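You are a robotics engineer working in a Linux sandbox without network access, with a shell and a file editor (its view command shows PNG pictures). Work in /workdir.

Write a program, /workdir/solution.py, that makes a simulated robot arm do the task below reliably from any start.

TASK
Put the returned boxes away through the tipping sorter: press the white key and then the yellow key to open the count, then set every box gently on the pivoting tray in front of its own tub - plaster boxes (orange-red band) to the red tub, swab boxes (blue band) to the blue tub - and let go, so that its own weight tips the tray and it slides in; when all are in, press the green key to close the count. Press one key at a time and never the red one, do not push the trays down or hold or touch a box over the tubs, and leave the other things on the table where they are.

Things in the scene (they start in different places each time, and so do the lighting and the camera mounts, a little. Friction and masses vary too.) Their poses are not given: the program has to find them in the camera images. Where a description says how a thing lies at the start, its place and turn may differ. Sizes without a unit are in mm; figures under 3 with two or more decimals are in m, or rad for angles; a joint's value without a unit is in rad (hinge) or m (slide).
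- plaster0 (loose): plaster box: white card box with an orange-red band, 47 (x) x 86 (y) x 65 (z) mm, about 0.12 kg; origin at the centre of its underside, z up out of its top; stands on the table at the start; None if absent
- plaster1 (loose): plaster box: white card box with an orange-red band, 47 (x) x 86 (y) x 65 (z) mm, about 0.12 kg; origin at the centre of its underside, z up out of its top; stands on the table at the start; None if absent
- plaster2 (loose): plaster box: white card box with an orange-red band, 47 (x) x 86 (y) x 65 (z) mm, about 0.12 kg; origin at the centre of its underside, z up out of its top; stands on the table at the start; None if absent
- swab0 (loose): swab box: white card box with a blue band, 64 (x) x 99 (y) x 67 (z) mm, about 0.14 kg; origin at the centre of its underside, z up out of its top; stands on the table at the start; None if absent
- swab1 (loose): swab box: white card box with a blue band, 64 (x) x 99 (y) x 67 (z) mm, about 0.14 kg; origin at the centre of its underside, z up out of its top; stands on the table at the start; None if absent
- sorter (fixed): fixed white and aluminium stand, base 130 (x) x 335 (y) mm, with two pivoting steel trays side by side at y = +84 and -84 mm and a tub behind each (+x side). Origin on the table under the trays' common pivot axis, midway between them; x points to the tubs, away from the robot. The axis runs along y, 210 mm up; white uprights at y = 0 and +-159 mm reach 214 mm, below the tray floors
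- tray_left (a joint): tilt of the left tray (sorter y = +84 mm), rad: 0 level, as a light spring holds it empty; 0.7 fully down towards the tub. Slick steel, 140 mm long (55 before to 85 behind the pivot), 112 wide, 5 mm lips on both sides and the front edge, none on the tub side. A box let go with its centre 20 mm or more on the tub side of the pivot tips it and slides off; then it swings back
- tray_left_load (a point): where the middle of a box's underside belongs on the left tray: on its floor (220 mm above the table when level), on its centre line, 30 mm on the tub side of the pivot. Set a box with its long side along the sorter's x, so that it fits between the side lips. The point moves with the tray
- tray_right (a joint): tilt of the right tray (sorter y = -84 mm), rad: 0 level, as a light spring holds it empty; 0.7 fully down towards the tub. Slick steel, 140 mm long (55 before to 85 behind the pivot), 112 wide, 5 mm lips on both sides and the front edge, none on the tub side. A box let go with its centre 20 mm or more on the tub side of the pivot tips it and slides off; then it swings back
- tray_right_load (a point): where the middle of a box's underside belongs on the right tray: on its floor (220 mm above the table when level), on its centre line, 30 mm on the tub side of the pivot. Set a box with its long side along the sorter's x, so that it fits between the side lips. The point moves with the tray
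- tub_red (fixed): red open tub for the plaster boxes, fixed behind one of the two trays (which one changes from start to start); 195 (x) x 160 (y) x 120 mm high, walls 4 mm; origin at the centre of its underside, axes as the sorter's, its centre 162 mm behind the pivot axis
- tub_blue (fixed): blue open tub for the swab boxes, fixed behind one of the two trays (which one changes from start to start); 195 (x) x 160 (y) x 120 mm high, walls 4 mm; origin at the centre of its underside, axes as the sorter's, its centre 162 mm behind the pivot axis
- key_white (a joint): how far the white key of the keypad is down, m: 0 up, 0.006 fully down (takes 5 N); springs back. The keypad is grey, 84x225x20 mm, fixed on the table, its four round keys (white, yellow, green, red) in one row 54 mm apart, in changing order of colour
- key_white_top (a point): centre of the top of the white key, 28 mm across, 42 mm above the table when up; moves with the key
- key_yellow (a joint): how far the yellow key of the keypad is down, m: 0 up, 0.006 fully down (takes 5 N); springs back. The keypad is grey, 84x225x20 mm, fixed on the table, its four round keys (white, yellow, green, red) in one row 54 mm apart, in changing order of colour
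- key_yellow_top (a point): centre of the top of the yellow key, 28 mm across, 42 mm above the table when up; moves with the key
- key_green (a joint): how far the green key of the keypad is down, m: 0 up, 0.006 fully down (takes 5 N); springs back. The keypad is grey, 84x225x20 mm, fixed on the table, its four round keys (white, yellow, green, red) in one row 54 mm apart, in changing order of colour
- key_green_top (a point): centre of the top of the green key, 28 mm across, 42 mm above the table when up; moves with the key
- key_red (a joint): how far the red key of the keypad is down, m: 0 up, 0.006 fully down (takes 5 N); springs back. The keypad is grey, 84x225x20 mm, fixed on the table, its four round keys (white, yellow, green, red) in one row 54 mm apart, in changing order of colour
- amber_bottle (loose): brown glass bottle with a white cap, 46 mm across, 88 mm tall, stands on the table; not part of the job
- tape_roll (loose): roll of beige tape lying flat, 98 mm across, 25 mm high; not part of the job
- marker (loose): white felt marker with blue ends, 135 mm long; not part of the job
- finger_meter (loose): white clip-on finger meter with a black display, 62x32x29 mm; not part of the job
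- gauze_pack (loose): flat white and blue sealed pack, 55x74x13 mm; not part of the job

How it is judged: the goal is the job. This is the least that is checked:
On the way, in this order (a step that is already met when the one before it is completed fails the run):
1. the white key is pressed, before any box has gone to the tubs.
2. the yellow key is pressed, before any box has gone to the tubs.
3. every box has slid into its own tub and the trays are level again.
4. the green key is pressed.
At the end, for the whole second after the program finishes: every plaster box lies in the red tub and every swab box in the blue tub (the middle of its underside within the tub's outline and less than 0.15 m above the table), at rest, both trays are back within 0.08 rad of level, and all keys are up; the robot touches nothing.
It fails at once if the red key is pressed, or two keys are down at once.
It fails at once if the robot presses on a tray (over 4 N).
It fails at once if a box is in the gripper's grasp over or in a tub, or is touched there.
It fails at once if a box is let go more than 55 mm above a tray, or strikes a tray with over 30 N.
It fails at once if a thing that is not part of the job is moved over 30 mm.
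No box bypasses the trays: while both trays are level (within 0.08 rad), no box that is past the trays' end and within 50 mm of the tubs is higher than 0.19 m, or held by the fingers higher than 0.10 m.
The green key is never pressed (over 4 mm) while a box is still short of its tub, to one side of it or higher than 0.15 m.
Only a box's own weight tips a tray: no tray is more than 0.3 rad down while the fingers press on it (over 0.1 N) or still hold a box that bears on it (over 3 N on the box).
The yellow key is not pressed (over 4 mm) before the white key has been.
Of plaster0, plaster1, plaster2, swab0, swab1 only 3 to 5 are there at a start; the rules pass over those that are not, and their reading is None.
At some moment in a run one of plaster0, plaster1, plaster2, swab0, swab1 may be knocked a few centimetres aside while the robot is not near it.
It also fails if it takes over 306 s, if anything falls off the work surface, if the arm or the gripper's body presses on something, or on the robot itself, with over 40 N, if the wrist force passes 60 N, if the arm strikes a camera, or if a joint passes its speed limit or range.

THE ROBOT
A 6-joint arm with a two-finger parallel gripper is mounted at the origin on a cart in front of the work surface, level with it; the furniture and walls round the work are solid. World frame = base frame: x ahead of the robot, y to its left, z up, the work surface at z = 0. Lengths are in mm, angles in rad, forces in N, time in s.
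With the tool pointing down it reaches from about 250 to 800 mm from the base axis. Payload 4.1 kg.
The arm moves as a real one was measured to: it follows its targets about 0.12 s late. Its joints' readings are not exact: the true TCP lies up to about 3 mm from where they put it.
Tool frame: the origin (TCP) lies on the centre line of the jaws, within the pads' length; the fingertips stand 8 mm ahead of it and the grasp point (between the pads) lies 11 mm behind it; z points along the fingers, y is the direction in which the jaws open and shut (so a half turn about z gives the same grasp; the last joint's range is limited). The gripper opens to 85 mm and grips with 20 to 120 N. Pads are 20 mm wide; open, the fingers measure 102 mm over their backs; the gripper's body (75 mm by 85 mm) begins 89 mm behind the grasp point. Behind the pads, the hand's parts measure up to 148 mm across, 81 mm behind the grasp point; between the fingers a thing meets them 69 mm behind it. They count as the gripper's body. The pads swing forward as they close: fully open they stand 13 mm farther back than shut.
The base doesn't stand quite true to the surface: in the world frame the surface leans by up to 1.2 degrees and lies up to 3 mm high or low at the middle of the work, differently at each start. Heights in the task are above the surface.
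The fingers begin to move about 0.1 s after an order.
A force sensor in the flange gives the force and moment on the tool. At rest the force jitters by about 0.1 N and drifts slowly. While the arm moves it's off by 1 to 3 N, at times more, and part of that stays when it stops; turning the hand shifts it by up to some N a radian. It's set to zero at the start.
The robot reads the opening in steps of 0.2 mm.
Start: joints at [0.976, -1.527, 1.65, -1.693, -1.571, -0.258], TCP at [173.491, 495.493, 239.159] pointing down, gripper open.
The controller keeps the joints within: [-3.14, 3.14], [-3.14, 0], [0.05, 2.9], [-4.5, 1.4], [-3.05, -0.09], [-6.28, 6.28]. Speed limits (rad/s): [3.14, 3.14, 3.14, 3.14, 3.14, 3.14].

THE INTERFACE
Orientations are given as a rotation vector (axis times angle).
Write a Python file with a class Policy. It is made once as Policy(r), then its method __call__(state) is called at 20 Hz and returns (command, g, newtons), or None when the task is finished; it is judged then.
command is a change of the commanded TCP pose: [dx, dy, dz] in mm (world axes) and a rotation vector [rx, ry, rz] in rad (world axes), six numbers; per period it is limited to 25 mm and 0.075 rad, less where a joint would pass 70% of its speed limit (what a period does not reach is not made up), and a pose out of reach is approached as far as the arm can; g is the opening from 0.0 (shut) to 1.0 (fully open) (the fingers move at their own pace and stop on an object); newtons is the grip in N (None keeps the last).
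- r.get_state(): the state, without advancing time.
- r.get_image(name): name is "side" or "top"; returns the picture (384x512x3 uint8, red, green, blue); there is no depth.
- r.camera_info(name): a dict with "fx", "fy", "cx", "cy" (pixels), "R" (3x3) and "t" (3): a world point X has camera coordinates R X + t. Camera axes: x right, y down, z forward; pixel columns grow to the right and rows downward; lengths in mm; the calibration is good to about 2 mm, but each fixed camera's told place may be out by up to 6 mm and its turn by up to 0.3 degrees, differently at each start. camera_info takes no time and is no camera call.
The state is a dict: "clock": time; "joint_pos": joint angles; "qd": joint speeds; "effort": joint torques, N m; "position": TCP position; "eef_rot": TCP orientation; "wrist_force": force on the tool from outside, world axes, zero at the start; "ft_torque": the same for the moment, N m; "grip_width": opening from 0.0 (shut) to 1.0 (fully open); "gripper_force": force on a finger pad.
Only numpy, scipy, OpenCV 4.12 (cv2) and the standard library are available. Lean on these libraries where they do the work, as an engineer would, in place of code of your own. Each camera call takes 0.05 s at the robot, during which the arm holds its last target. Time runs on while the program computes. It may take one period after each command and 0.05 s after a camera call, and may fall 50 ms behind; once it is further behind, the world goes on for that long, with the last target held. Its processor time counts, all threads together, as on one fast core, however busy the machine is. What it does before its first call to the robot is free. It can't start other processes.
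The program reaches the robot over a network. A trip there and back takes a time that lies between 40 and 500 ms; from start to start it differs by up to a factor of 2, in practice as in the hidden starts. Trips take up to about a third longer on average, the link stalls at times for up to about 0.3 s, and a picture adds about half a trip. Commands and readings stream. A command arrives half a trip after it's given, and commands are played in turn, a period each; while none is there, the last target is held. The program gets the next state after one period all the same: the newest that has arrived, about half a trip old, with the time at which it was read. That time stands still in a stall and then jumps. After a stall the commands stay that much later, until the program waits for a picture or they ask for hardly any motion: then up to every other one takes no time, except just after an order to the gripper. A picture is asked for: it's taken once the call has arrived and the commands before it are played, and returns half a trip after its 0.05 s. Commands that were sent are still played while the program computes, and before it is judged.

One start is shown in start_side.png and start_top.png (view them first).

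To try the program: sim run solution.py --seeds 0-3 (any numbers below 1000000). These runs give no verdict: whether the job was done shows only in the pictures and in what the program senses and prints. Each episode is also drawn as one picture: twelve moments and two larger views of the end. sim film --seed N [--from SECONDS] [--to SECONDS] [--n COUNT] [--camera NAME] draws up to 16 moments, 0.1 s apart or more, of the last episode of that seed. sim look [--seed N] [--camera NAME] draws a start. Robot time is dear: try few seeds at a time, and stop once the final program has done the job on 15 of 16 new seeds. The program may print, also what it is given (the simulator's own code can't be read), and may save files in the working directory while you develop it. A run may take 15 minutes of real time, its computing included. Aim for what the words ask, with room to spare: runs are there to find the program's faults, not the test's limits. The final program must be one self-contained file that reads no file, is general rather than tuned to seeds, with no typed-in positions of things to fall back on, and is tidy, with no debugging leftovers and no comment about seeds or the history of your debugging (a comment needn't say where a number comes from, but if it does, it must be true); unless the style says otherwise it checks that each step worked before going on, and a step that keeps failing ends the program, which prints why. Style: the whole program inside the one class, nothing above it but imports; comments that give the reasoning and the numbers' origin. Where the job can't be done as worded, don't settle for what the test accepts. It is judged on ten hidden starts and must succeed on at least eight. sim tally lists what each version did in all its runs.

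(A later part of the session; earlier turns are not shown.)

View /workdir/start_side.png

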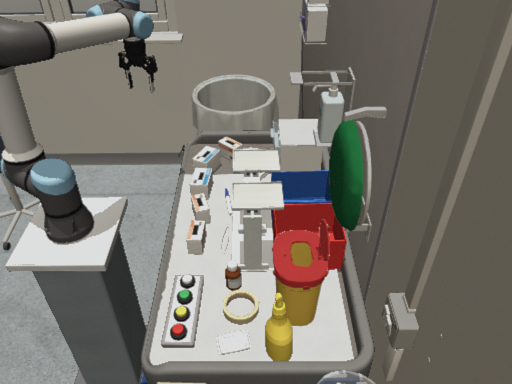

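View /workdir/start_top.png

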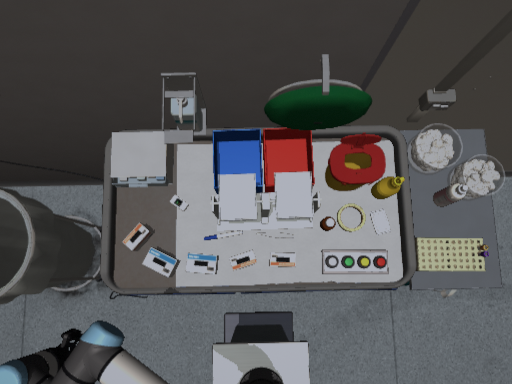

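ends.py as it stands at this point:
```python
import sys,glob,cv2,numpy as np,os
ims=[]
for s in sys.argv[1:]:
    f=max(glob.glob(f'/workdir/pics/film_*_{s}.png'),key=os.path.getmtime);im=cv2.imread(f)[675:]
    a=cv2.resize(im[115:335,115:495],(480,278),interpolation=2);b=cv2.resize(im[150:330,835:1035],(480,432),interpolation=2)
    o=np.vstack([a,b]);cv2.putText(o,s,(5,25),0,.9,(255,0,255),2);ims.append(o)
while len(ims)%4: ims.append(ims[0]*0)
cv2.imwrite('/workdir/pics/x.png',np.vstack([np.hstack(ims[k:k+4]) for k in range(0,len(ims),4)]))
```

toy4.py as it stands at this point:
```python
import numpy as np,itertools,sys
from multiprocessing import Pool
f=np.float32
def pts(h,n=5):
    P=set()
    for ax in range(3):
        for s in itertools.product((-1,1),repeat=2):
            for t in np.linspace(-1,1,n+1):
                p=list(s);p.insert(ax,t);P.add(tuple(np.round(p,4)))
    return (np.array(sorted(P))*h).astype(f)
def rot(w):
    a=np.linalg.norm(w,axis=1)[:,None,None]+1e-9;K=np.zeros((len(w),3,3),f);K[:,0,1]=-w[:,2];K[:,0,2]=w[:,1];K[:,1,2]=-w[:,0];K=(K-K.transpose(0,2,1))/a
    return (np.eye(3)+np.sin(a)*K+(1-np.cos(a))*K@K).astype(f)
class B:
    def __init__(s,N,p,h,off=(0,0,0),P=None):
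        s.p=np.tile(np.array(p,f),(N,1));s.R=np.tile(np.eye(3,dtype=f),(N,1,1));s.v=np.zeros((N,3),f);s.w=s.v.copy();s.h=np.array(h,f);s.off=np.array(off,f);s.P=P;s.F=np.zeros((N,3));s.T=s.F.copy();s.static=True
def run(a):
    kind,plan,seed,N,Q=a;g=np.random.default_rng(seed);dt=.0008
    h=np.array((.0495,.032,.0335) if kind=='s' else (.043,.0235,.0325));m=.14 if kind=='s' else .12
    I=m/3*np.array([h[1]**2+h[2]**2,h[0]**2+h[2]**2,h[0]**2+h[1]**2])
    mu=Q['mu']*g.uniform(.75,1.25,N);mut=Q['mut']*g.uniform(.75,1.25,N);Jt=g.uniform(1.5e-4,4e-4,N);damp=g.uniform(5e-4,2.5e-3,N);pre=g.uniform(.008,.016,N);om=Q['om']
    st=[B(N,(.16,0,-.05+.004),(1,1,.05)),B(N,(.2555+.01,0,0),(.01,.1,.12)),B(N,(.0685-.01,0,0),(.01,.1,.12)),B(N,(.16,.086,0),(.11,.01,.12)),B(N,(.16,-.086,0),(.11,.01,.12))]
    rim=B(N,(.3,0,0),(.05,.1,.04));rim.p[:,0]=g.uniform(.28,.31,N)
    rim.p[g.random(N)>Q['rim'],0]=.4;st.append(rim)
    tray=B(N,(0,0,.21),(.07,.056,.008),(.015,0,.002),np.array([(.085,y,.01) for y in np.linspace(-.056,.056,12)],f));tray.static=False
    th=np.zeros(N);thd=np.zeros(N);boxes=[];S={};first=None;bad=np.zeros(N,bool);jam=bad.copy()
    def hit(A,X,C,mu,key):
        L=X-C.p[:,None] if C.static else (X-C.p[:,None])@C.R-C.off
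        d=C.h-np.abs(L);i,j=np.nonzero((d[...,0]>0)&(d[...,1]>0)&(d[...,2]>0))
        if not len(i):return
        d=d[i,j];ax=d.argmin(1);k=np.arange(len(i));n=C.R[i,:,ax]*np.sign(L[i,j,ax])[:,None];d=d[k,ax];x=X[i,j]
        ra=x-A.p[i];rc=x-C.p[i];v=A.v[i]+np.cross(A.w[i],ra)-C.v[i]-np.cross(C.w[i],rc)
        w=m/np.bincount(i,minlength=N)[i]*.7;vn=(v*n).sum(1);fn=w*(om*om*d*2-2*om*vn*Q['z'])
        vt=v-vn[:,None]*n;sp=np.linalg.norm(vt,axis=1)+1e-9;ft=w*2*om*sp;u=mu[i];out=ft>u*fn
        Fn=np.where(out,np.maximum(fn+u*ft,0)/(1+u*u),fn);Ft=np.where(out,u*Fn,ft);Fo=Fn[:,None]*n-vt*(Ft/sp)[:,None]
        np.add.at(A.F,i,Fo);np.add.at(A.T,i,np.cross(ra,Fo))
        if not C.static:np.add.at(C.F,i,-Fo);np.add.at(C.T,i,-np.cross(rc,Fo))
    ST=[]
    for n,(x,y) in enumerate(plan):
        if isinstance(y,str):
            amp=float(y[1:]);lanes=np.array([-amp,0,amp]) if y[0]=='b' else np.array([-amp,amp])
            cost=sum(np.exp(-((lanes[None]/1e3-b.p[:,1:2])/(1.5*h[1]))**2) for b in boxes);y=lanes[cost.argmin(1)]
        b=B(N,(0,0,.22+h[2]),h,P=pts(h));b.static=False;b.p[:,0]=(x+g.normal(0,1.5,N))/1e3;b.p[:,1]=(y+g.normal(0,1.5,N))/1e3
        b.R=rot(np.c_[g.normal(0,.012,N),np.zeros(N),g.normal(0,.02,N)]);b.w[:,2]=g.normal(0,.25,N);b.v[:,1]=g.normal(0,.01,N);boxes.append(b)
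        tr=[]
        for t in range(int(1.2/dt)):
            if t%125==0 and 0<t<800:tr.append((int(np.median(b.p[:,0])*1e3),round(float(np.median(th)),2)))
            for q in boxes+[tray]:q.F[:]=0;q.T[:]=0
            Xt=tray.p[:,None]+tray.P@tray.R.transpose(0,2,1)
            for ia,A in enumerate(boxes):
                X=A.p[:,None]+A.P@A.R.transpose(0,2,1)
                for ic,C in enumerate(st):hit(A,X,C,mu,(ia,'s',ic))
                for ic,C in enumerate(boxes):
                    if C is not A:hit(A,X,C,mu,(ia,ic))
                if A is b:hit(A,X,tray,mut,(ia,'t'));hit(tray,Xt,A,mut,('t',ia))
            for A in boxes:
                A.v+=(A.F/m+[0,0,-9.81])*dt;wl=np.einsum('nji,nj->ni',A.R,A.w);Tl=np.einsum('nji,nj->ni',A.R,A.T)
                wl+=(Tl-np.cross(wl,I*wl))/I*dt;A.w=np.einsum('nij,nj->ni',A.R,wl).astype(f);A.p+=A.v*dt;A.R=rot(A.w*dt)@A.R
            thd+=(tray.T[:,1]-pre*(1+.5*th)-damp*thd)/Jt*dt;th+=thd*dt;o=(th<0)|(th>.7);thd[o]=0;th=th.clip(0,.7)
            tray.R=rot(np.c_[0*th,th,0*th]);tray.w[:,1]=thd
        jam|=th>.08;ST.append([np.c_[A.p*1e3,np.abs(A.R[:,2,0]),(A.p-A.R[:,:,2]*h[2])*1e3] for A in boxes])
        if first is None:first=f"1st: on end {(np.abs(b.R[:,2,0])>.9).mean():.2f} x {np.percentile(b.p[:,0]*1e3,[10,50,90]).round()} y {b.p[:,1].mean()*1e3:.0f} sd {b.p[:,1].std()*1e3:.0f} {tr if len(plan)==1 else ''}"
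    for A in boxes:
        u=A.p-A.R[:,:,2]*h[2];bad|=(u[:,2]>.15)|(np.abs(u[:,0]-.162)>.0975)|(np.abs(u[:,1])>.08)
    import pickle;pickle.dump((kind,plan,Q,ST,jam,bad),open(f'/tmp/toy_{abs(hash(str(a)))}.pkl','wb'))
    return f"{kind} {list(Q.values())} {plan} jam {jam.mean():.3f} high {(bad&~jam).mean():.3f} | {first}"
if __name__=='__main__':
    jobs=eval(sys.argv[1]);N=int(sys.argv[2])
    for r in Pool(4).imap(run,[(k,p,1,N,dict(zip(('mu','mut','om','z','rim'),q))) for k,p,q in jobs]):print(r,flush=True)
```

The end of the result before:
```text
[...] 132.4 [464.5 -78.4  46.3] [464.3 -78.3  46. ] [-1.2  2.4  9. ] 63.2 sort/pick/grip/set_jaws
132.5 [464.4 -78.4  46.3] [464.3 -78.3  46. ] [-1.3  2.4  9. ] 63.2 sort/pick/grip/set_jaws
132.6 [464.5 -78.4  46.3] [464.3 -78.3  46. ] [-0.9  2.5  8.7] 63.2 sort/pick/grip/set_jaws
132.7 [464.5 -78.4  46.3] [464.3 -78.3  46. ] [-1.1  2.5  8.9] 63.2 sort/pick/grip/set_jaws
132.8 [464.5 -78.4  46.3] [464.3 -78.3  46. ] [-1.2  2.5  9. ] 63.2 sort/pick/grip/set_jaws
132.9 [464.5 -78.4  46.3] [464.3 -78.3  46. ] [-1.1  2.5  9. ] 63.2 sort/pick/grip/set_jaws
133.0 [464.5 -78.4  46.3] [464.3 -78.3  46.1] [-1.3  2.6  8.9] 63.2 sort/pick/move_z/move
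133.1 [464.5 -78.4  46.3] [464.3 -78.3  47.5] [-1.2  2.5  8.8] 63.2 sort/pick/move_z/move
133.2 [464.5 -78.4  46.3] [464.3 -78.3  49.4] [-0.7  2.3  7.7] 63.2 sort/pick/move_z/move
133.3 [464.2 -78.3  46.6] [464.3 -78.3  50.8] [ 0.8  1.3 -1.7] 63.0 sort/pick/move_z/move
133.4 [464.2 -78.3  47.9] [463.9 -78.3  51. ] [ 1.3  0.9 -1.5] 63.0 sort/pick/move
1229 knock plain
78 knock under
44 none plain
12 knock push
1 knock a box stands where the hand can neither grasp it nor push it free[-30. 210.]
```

```bash
cd /workdir; md5sum solution.py; sim run solution.py --seeds 800-807 | grep -v -e drawn -e printed; python3 ends.py 800 801 802 803 804 805 806 807
```

View /workdir/pics/x.png

```text
f636682c8c2a1ad2d6e0aa4bef2cf0a6  solution.py
seed 800: ran (160.12 s, 8.57 s of it while the program computed)
  peaks (forces smoothed over 0.04 s; joint_speed as a share of its limit): {'wrist_N': 14.42, 'joint_speed': 0.43}
    Done at 159 s: 3 boxes put away, count closed.
seed 801: ran (151.41 s, 10.19 s of it while the program computed)
  peaks (forces smoothed over 0.04 s; joint_speed as a share of its limit): {'wrist_N': 11.6, 'joint_speed': 0.52}
    Done at 150 s: 3 boxes put away, count closed.
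seed 802: ran (183.51 s, 11.04 s of it while the program computed)
  peaks (forces smoothed over 0.04 s; joint_speed as a share of its limit): {'wrist_N': 13.19, 'joint_speed': 0.51}
    Done at 182 s: 4 boxes put away, count closed.
seed 803: ran (199.96 s, 13.82 s of it while the program computed)
  peaks (forces smoothed over 0.04 s; joint_speed as a share of its limit): {'wrist_N': 14.05, 'joint_speed': 0.44}
    Stopped at 196 s: a box has bounced out and lies beside the tubs
seed 804: ran (146.5 s, 8.77 s of it while the program computed)
  peaks (forces smoothed over 0.04 s; joint_speed as a share of its limit): {'wrist_N': 15.18, 'joint_speed': 0.43}
    Done at 145 s: 3 boxes put away, count closed.
seed 805: ran (165.47 s, 10.49 s of it while the program computed)
  peaks (forces smoothed over 0.04 s; joint_speed as a share of its limit): {'wrist_N': 21.45, 'joint_speed': 0.55}
    The hand met something on its way to a plaster box.
    Stopped at 164 s: the arm did not come to rest at [617. 408.  73.]
seed 806: ran (189.32 s, 10.0 s of it while the program computed)
  peaks (forces smoothed over 0.04 s; joint_speed as a share of its limit): {'wrist_N': 12.81, 'joint_speed': 0.51}
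    Done at 188 s: 4 boxes put away, count closed.
seed 807: ran (215.32 s, 13.0 s of it while the program computed)
  peaks (forces smoothed over 0.04 s; joint_speed as a share of its limit): {'wrist_N': 13.89, 'joint_speed': 0.53}
    Done at 214 s: 5 boxes put away, count closed.
8 run
```

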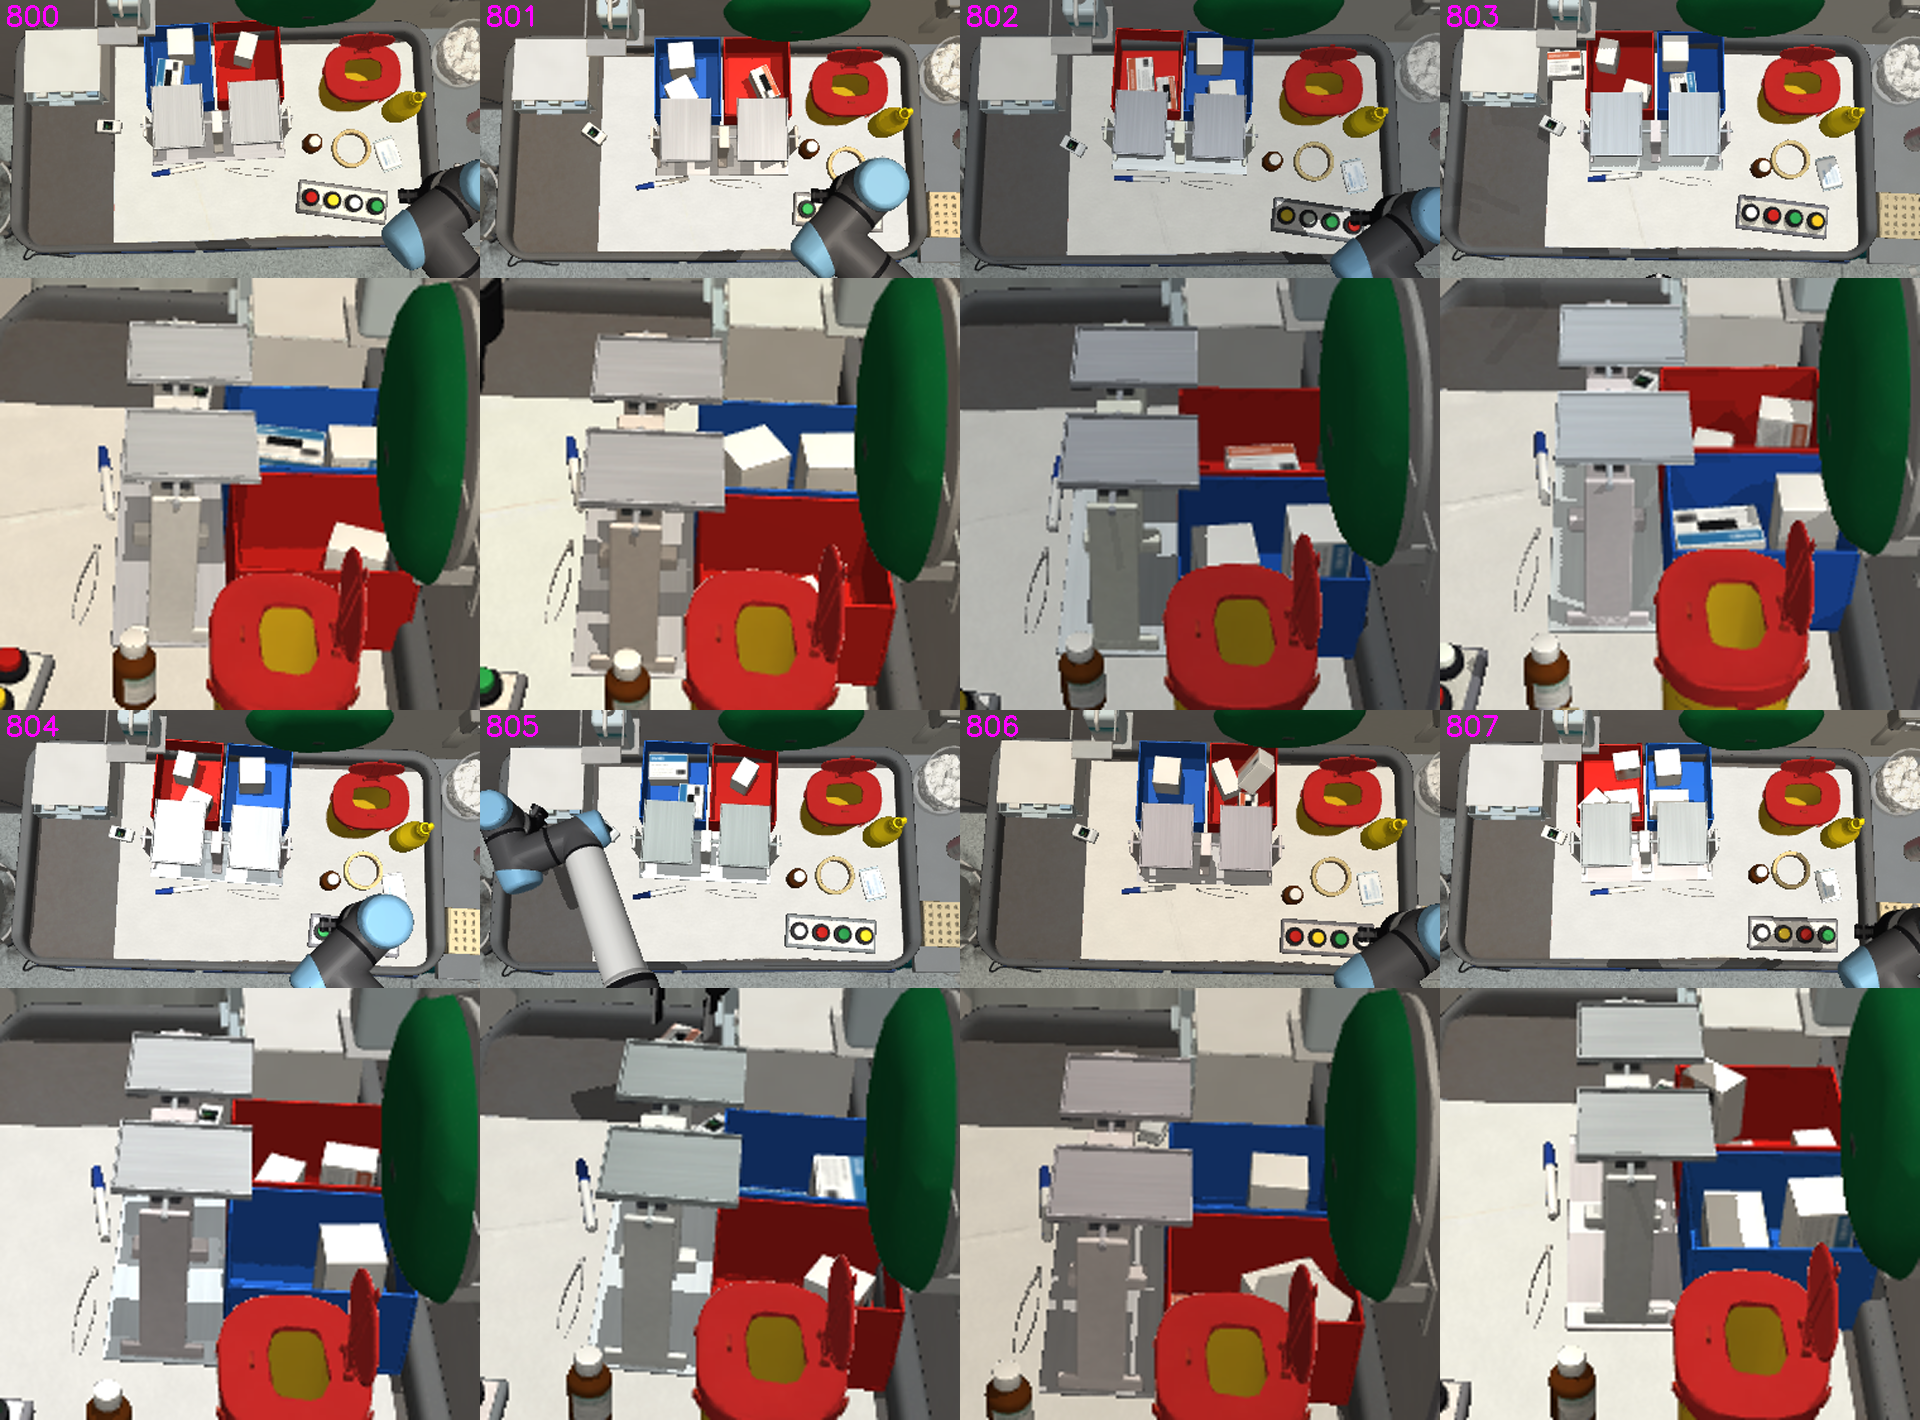

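```bash
cd /workdir; export OMP_NUM_THREADS=1 OPENBLAS_NUM_THREADS=1; sim film --seed 805 --from 0 --to 48 --n 2 --camera top >/tmp/l;  sim film --seed 805 --from 146 --to 164 --n 2 --camera side >>/tmp/l; sim film --seed 803 --from 77 --to 107 --n 2 --camera top >>/tmp/l; python3 -c "
import cv2,numpy as np
F=[cv2.imread(l.split()[1]) for l in open('/tmp/l')];z=lambda a,f:cv2.resize(a,None,fx=f,fy=f,interpolation=2)
cv2.imwrite('pics/x.png',np.vstack([np.hstack([z(F[0][130:300,o+100:o+300],4) for o in(0,600)]),np.hstack([z(F[1][70:190,o+240:o+400],5) for o in(0,600)]),np.hstack([z(F[2][120:260,o+170:o+370],4) for o in(0,600)])]))"
python3 - <<'E'
s=open('toy4.py').read()
s=s.replace("bad=np.zeros(N,bool);jam=bad.copy()","bad=np.zeros(N,bool);jam=bad.copy();esc=bad.copy()")
s=s.replace("(np.abs(u[:,1])>.08)\n","(np.abs(u[:,1])>.08);esc|=(np.abs(A.p[:,1])>.08)|(A.p[:,0]>.26)\n")
s=s.replace("high {(bad&~jam).mean():.3f}","bad {(bad&~jam).mean():.3f} of which out {esc.mean():.3f}")
s=s.replace("(.2555+.01,0,0),(.01,.1,.12)","(.2555+.005,0,0),(.005,.086,.12)").replace("(.16,.086,0),(.11,.01,.12)","(.162,.081,0),(.1,.005,.12)").replace("(.16,-.086,0),(.11,.01,.12)","(.162,-.081,0),(.1,.005,.12)")
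open('toy5.py','w').write(s)
E
nohup python3 toy5.py "[(k,p,(.7,.16,250,.28,.4)) for k,p in [('p',[(30,0)]*3),('p',[(30,0),(55,0),(55,0)]),('p',[(55,0)]*3),('p',[(42,0)]*3),('p',[(30,-25),(30,'b25'),(30,'b25')]),('p',[(55,-25),(55,'b25'),(55,'b25')]),('p',[(30,-25),(55,'b25'),(55,'b25')]),('p',[(55,-25),(55,'b14'),(55,'b14')]),('p',[(30,-25),(30,'b25'),(55,0)]),('p',[(30,0),(30,0),(55,0)]),('p',[(23,0)]*3),('p',[(42,-25),(42,'b25'),(42,0)])]]" 1500 > toy5.log 2>&1 &
```

View /workdir/pics/x.png

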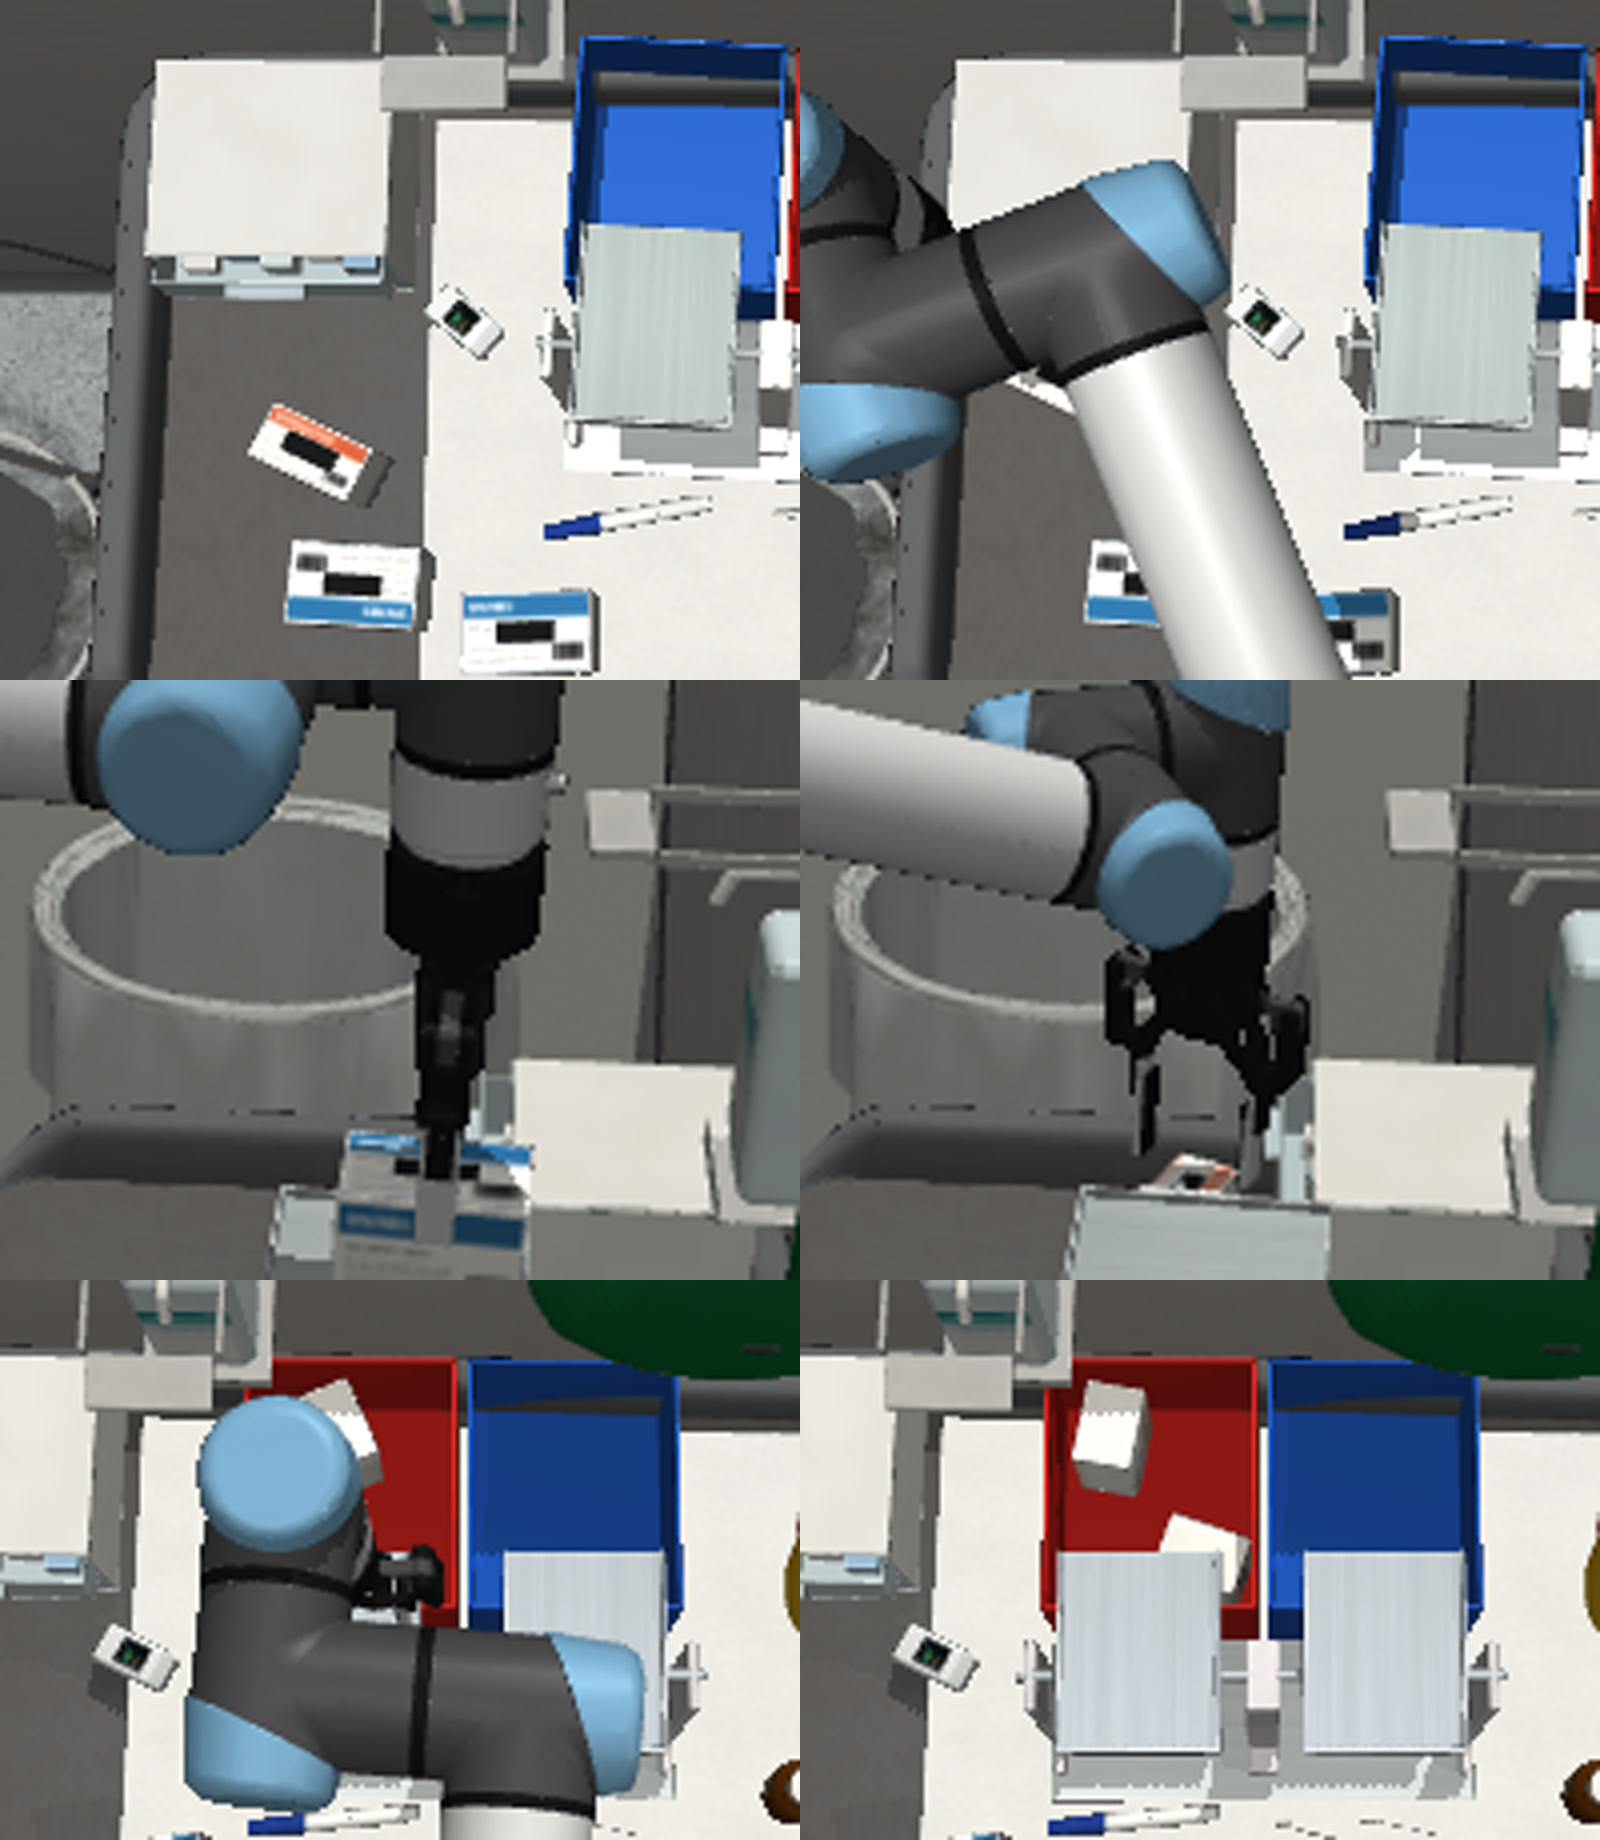

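```bash
cd /workdir; while pgrep -f toy5.py >/dev/null; do sleep 10; done; cut -c28-150 toy5.log
```

```text
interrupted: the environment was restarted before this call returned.
```

Call bash:
```json
{"restart": true}
```

```bash
cd /workdir; pgrep -fa "toy5.py" | head -3; md5sum solution.py; python3 -m py_compile solution.py && echo compiles; timeout 30 sim tally; cut -c28-150 toy5.log; grep -n -i -E "seed|debug|pickle|open\(|TODO" solution.py; grep -n "^[^ ]" solution.py
```

```text
f636682c8c2a1ad2d6e0aa4bef2cf0a6  solution.py
compiles
versions 1-6: 53 runs
version 7, solution.py: 4 runs, on seeds 100-103; peak wrist force 13 N, highest fall 98 mm
version 8, solution.py: 4 runs, on seeds 200-203; peak wrist force 14 N, highest fall 100 mm
version 9, solution.py: 8 runs, on seeds 300,318,400-405; peak wrist force 14 N, highest fall 99 mm
version 10, dbg.py: 3 runs, on seeds 6,402,405; peak wrist force 14 N, highest fall 89 mm
version 11, solution.py: 8 runs, on seeds 500-507; peak wrist force 42 N, highest fall 103 mm
version 12, dbg.py: 1 runs, on seeds 502; peak wrist force 42 N, highest fall 91 mm
version 13, dbg.py: 1 runs, on seeds 502; peak wrist force 13 N, highest fall 92 mm
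version 14, solution.py: 8 runs, on seeds 600-607; peak wrist force 14 N, highest fall 93 mm
version 15, solution.py: 8 runs, on seeds 700-707; peak wrist force 49 N, highest fall 102 mm
version 16, dbg.py: 1 runs, on seeds 706; peak wrist force 36 N, highest fall 92 mm
version 17, dbg.py: 2 runs, on seeds 706-707; peak wrist force 28 N, highest fall 98 mm
version 18, solution.py as it stands: 8 runs, on seeds 800-807; peak wrist force 21 N, highest fall 98 mm

eWarning: invalid value encountered in sin
a)*K+(1-np.cos(a))*K@K).astype(f)
eWarning: invalid value encountered in cos
a)*K+(1-np.cos(a))*K@K).astype(f)
4] [(30, 0), (30, 0), (30, 0)] jam 0.004 bad 0.148 of which out 0.091 | 1st: on end 0.59 x [121. 153. 195.] y -0 sd 19 
4] [(30, 0), (55, 0), (55, 0)] jam 0.004 bad 0.131 of which out 0.097 | 1st: on end 0.59 x [121. 153. 195.] y -0 sd 19 
4] [(55, 0), (55, 0), (55, 0)] jam 0.001 bad 0.089 of which out 0.062 | 1st: on end 0.77 x [131. 192. 215.] y -0 sd 17 
4] [(42, 0), (42, 0), (42, 0)] jam 0.005 bad 0.151 of which out 0.093 | 1st: on end 0.73 x [125. 158. 192.] y 0 sd 19 
1:import itertools
3:import cv2
4:import numpy as np
5:from scipy import ndimage, optimize
6:from scipy.spatial.transform import Rotation
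9:class Policy:
```

```bash
cd /workdir; md5sum solution.py; python3 -m py_compile solution.py && echo compiles; timeout 30 sim tally | tail -40
```

```text
f636682c8c2a1ad2d6e0aa4bef2cf0a6  solution.py
compiles
versions 1-6: 53 runs
version 7, solution.py: 4 runs, on seeds 100-103; peak wrist force 13 N, highest fall 98 mm
version 8, solution.py: 4 runs, on seeds 200-203; peak wrist force 14 N, highest fall 100 mm
version 9, solution.py: 8 runs, on seeds 300,318,400-405; peak wrist force 14 N, highest fall 99 mm
version 10, dbg.py: 3 runs, on seeds 6,402,405; peak wrist force 14 N, highest fall 89 mm
version 11, solution.py: 8 runs, on seeds 500-507; peak wrist force 42 N, highest fall 103 mm
version 12, dbg.py: 1 runs, on seeds 502; peak wrist force 42 N, highest fall 91 mm
version 13, dbg.py: 1 runs, on seeds 502; peak wrist force 13 N, highest fall 92 mm
version 14, solution.py: 8 runs, on seeds 600-607; peak wrist force 14 N, highest fall 93 mm
version 15, solution.py: 8 runs, on seeds 700-707; peak wrist force 49 N, highest fall 102 mm
version 16, dbg.py: 1 runs, on seeds 706; peak wrist force 36 N, highest fall 92 mm
version 17, dbg.py: 2 runs, on seeds 706-707; peak wrist force 28 N, highest fall 98 mm
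version 18, solution.py as it stands: 8 runs, on seeds 800-807; peak wrist force 21 N, highest fall 98 mm
```

```bash
cd /workdir; timeout 420 sim run solution.py --seeds 808-815 | grep -v -e drawn -e printed; timeout 30 python3 ends.py 808 809 810 811 812 813 814 815
```

```text
seed 808: ran (150.52 s, 7.06 s of it while the program computed)
  peaks (forces smoothed over 0.04 s; joint_speed as a share of its limit): {'wrist_N': 12.64, 'joint_speed': 0.44}
    Done at 149 s: 3 boxes put away, count closed.
seed 809: ran (185.37 s, 10.28 s of it while the program computed)
  peaks (forces smoothed over 0.04 s; joint_speed as a share of its limit): {'wrist_N': 12.72, 'joint_speed': 0.49}
    Done at 184 s: 4 boxes put away, count closed.
seed 810: ran (209.31 s, 10.27 s of it while the program computed)
  peaks (forces smoothed over 0.04 s; joint_speed as a share of its limit): {'wrist_N': 13.42, 'joint_speed': 0.51}
    Done at 208 s: 5 boxes put away, count closed.
seed 811: ran (163.5 s, 11.31 s of it while the program computed)
  peaks (forces smoothed over 0.04 s; joint_speed as a share of its limit): {'wrist_N': 11.27, 'joint_speed': 0.5}
    A plaster box has moved 64 mm since the last look.
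    Done at 162 s: 3 boxes put away, count closed.
seed 812: ran (154.62 s, 11.14 s of it while the program computed)
  peaks (forces smoothed over 0.04 s; joint_speed as a share of its limit): {'wrist_N': 10.45, 'joint_speed': 0.49}
    Done at 153 s: 3 boxes put away, count closed.
seed 813: ran (213.17 s, 11.19 s of it while the program computed)
  peaks (forces smoothed over 0.04 s; joint_speed as a share of its limit): {'wrist_N': 12.13, 'joint_speed': 0.41}
    A plaster box has moved 41 mm since the last look.
    Done at 212 s: 5 boxes put away, count closed.
seed 814: ran (186.34 s, 10.51 s of it while the program computed)
  peaks (forces smoothed over 0.04 s; joint_speed as a share of its limit): {'wrist_N': 11.38, 'joint_speed': 0.46}
    Done at 185 s: 4 boxes put away, count closed.
seed 815: ran (153.31 s, 8.79 s of it while the program computed)
  peaks (forces smoothed over 0.04 s; joint_speed as a share of its limit): {'wrist_N': 12.62, 'joint_speed': 0.5}
    Done at 152 s: 3 boxes put away, count closed.
8 run
```

View /workdir/pics/x.png

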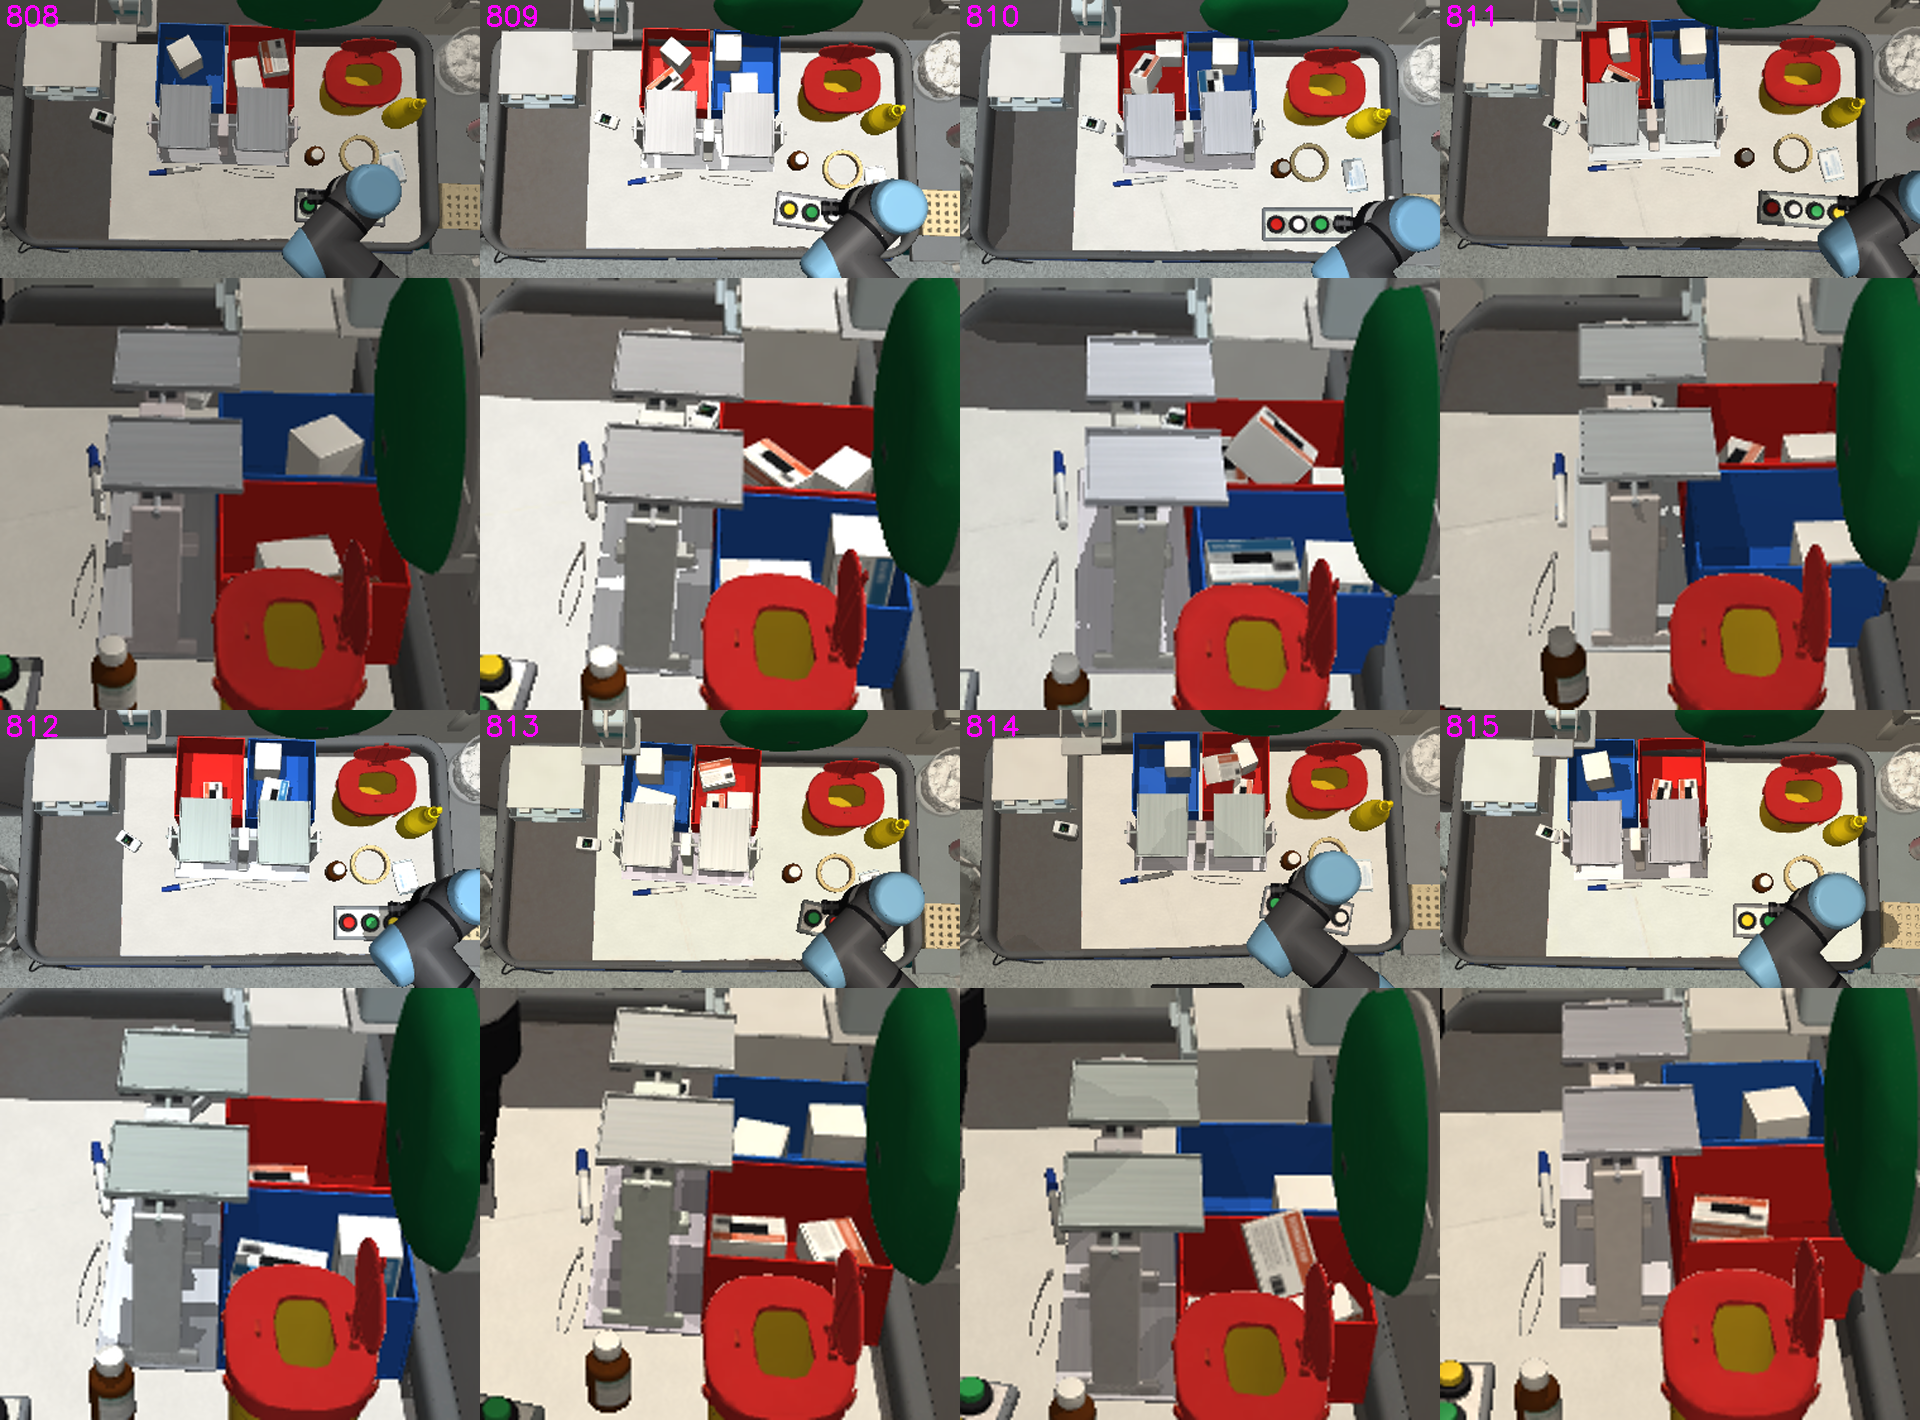

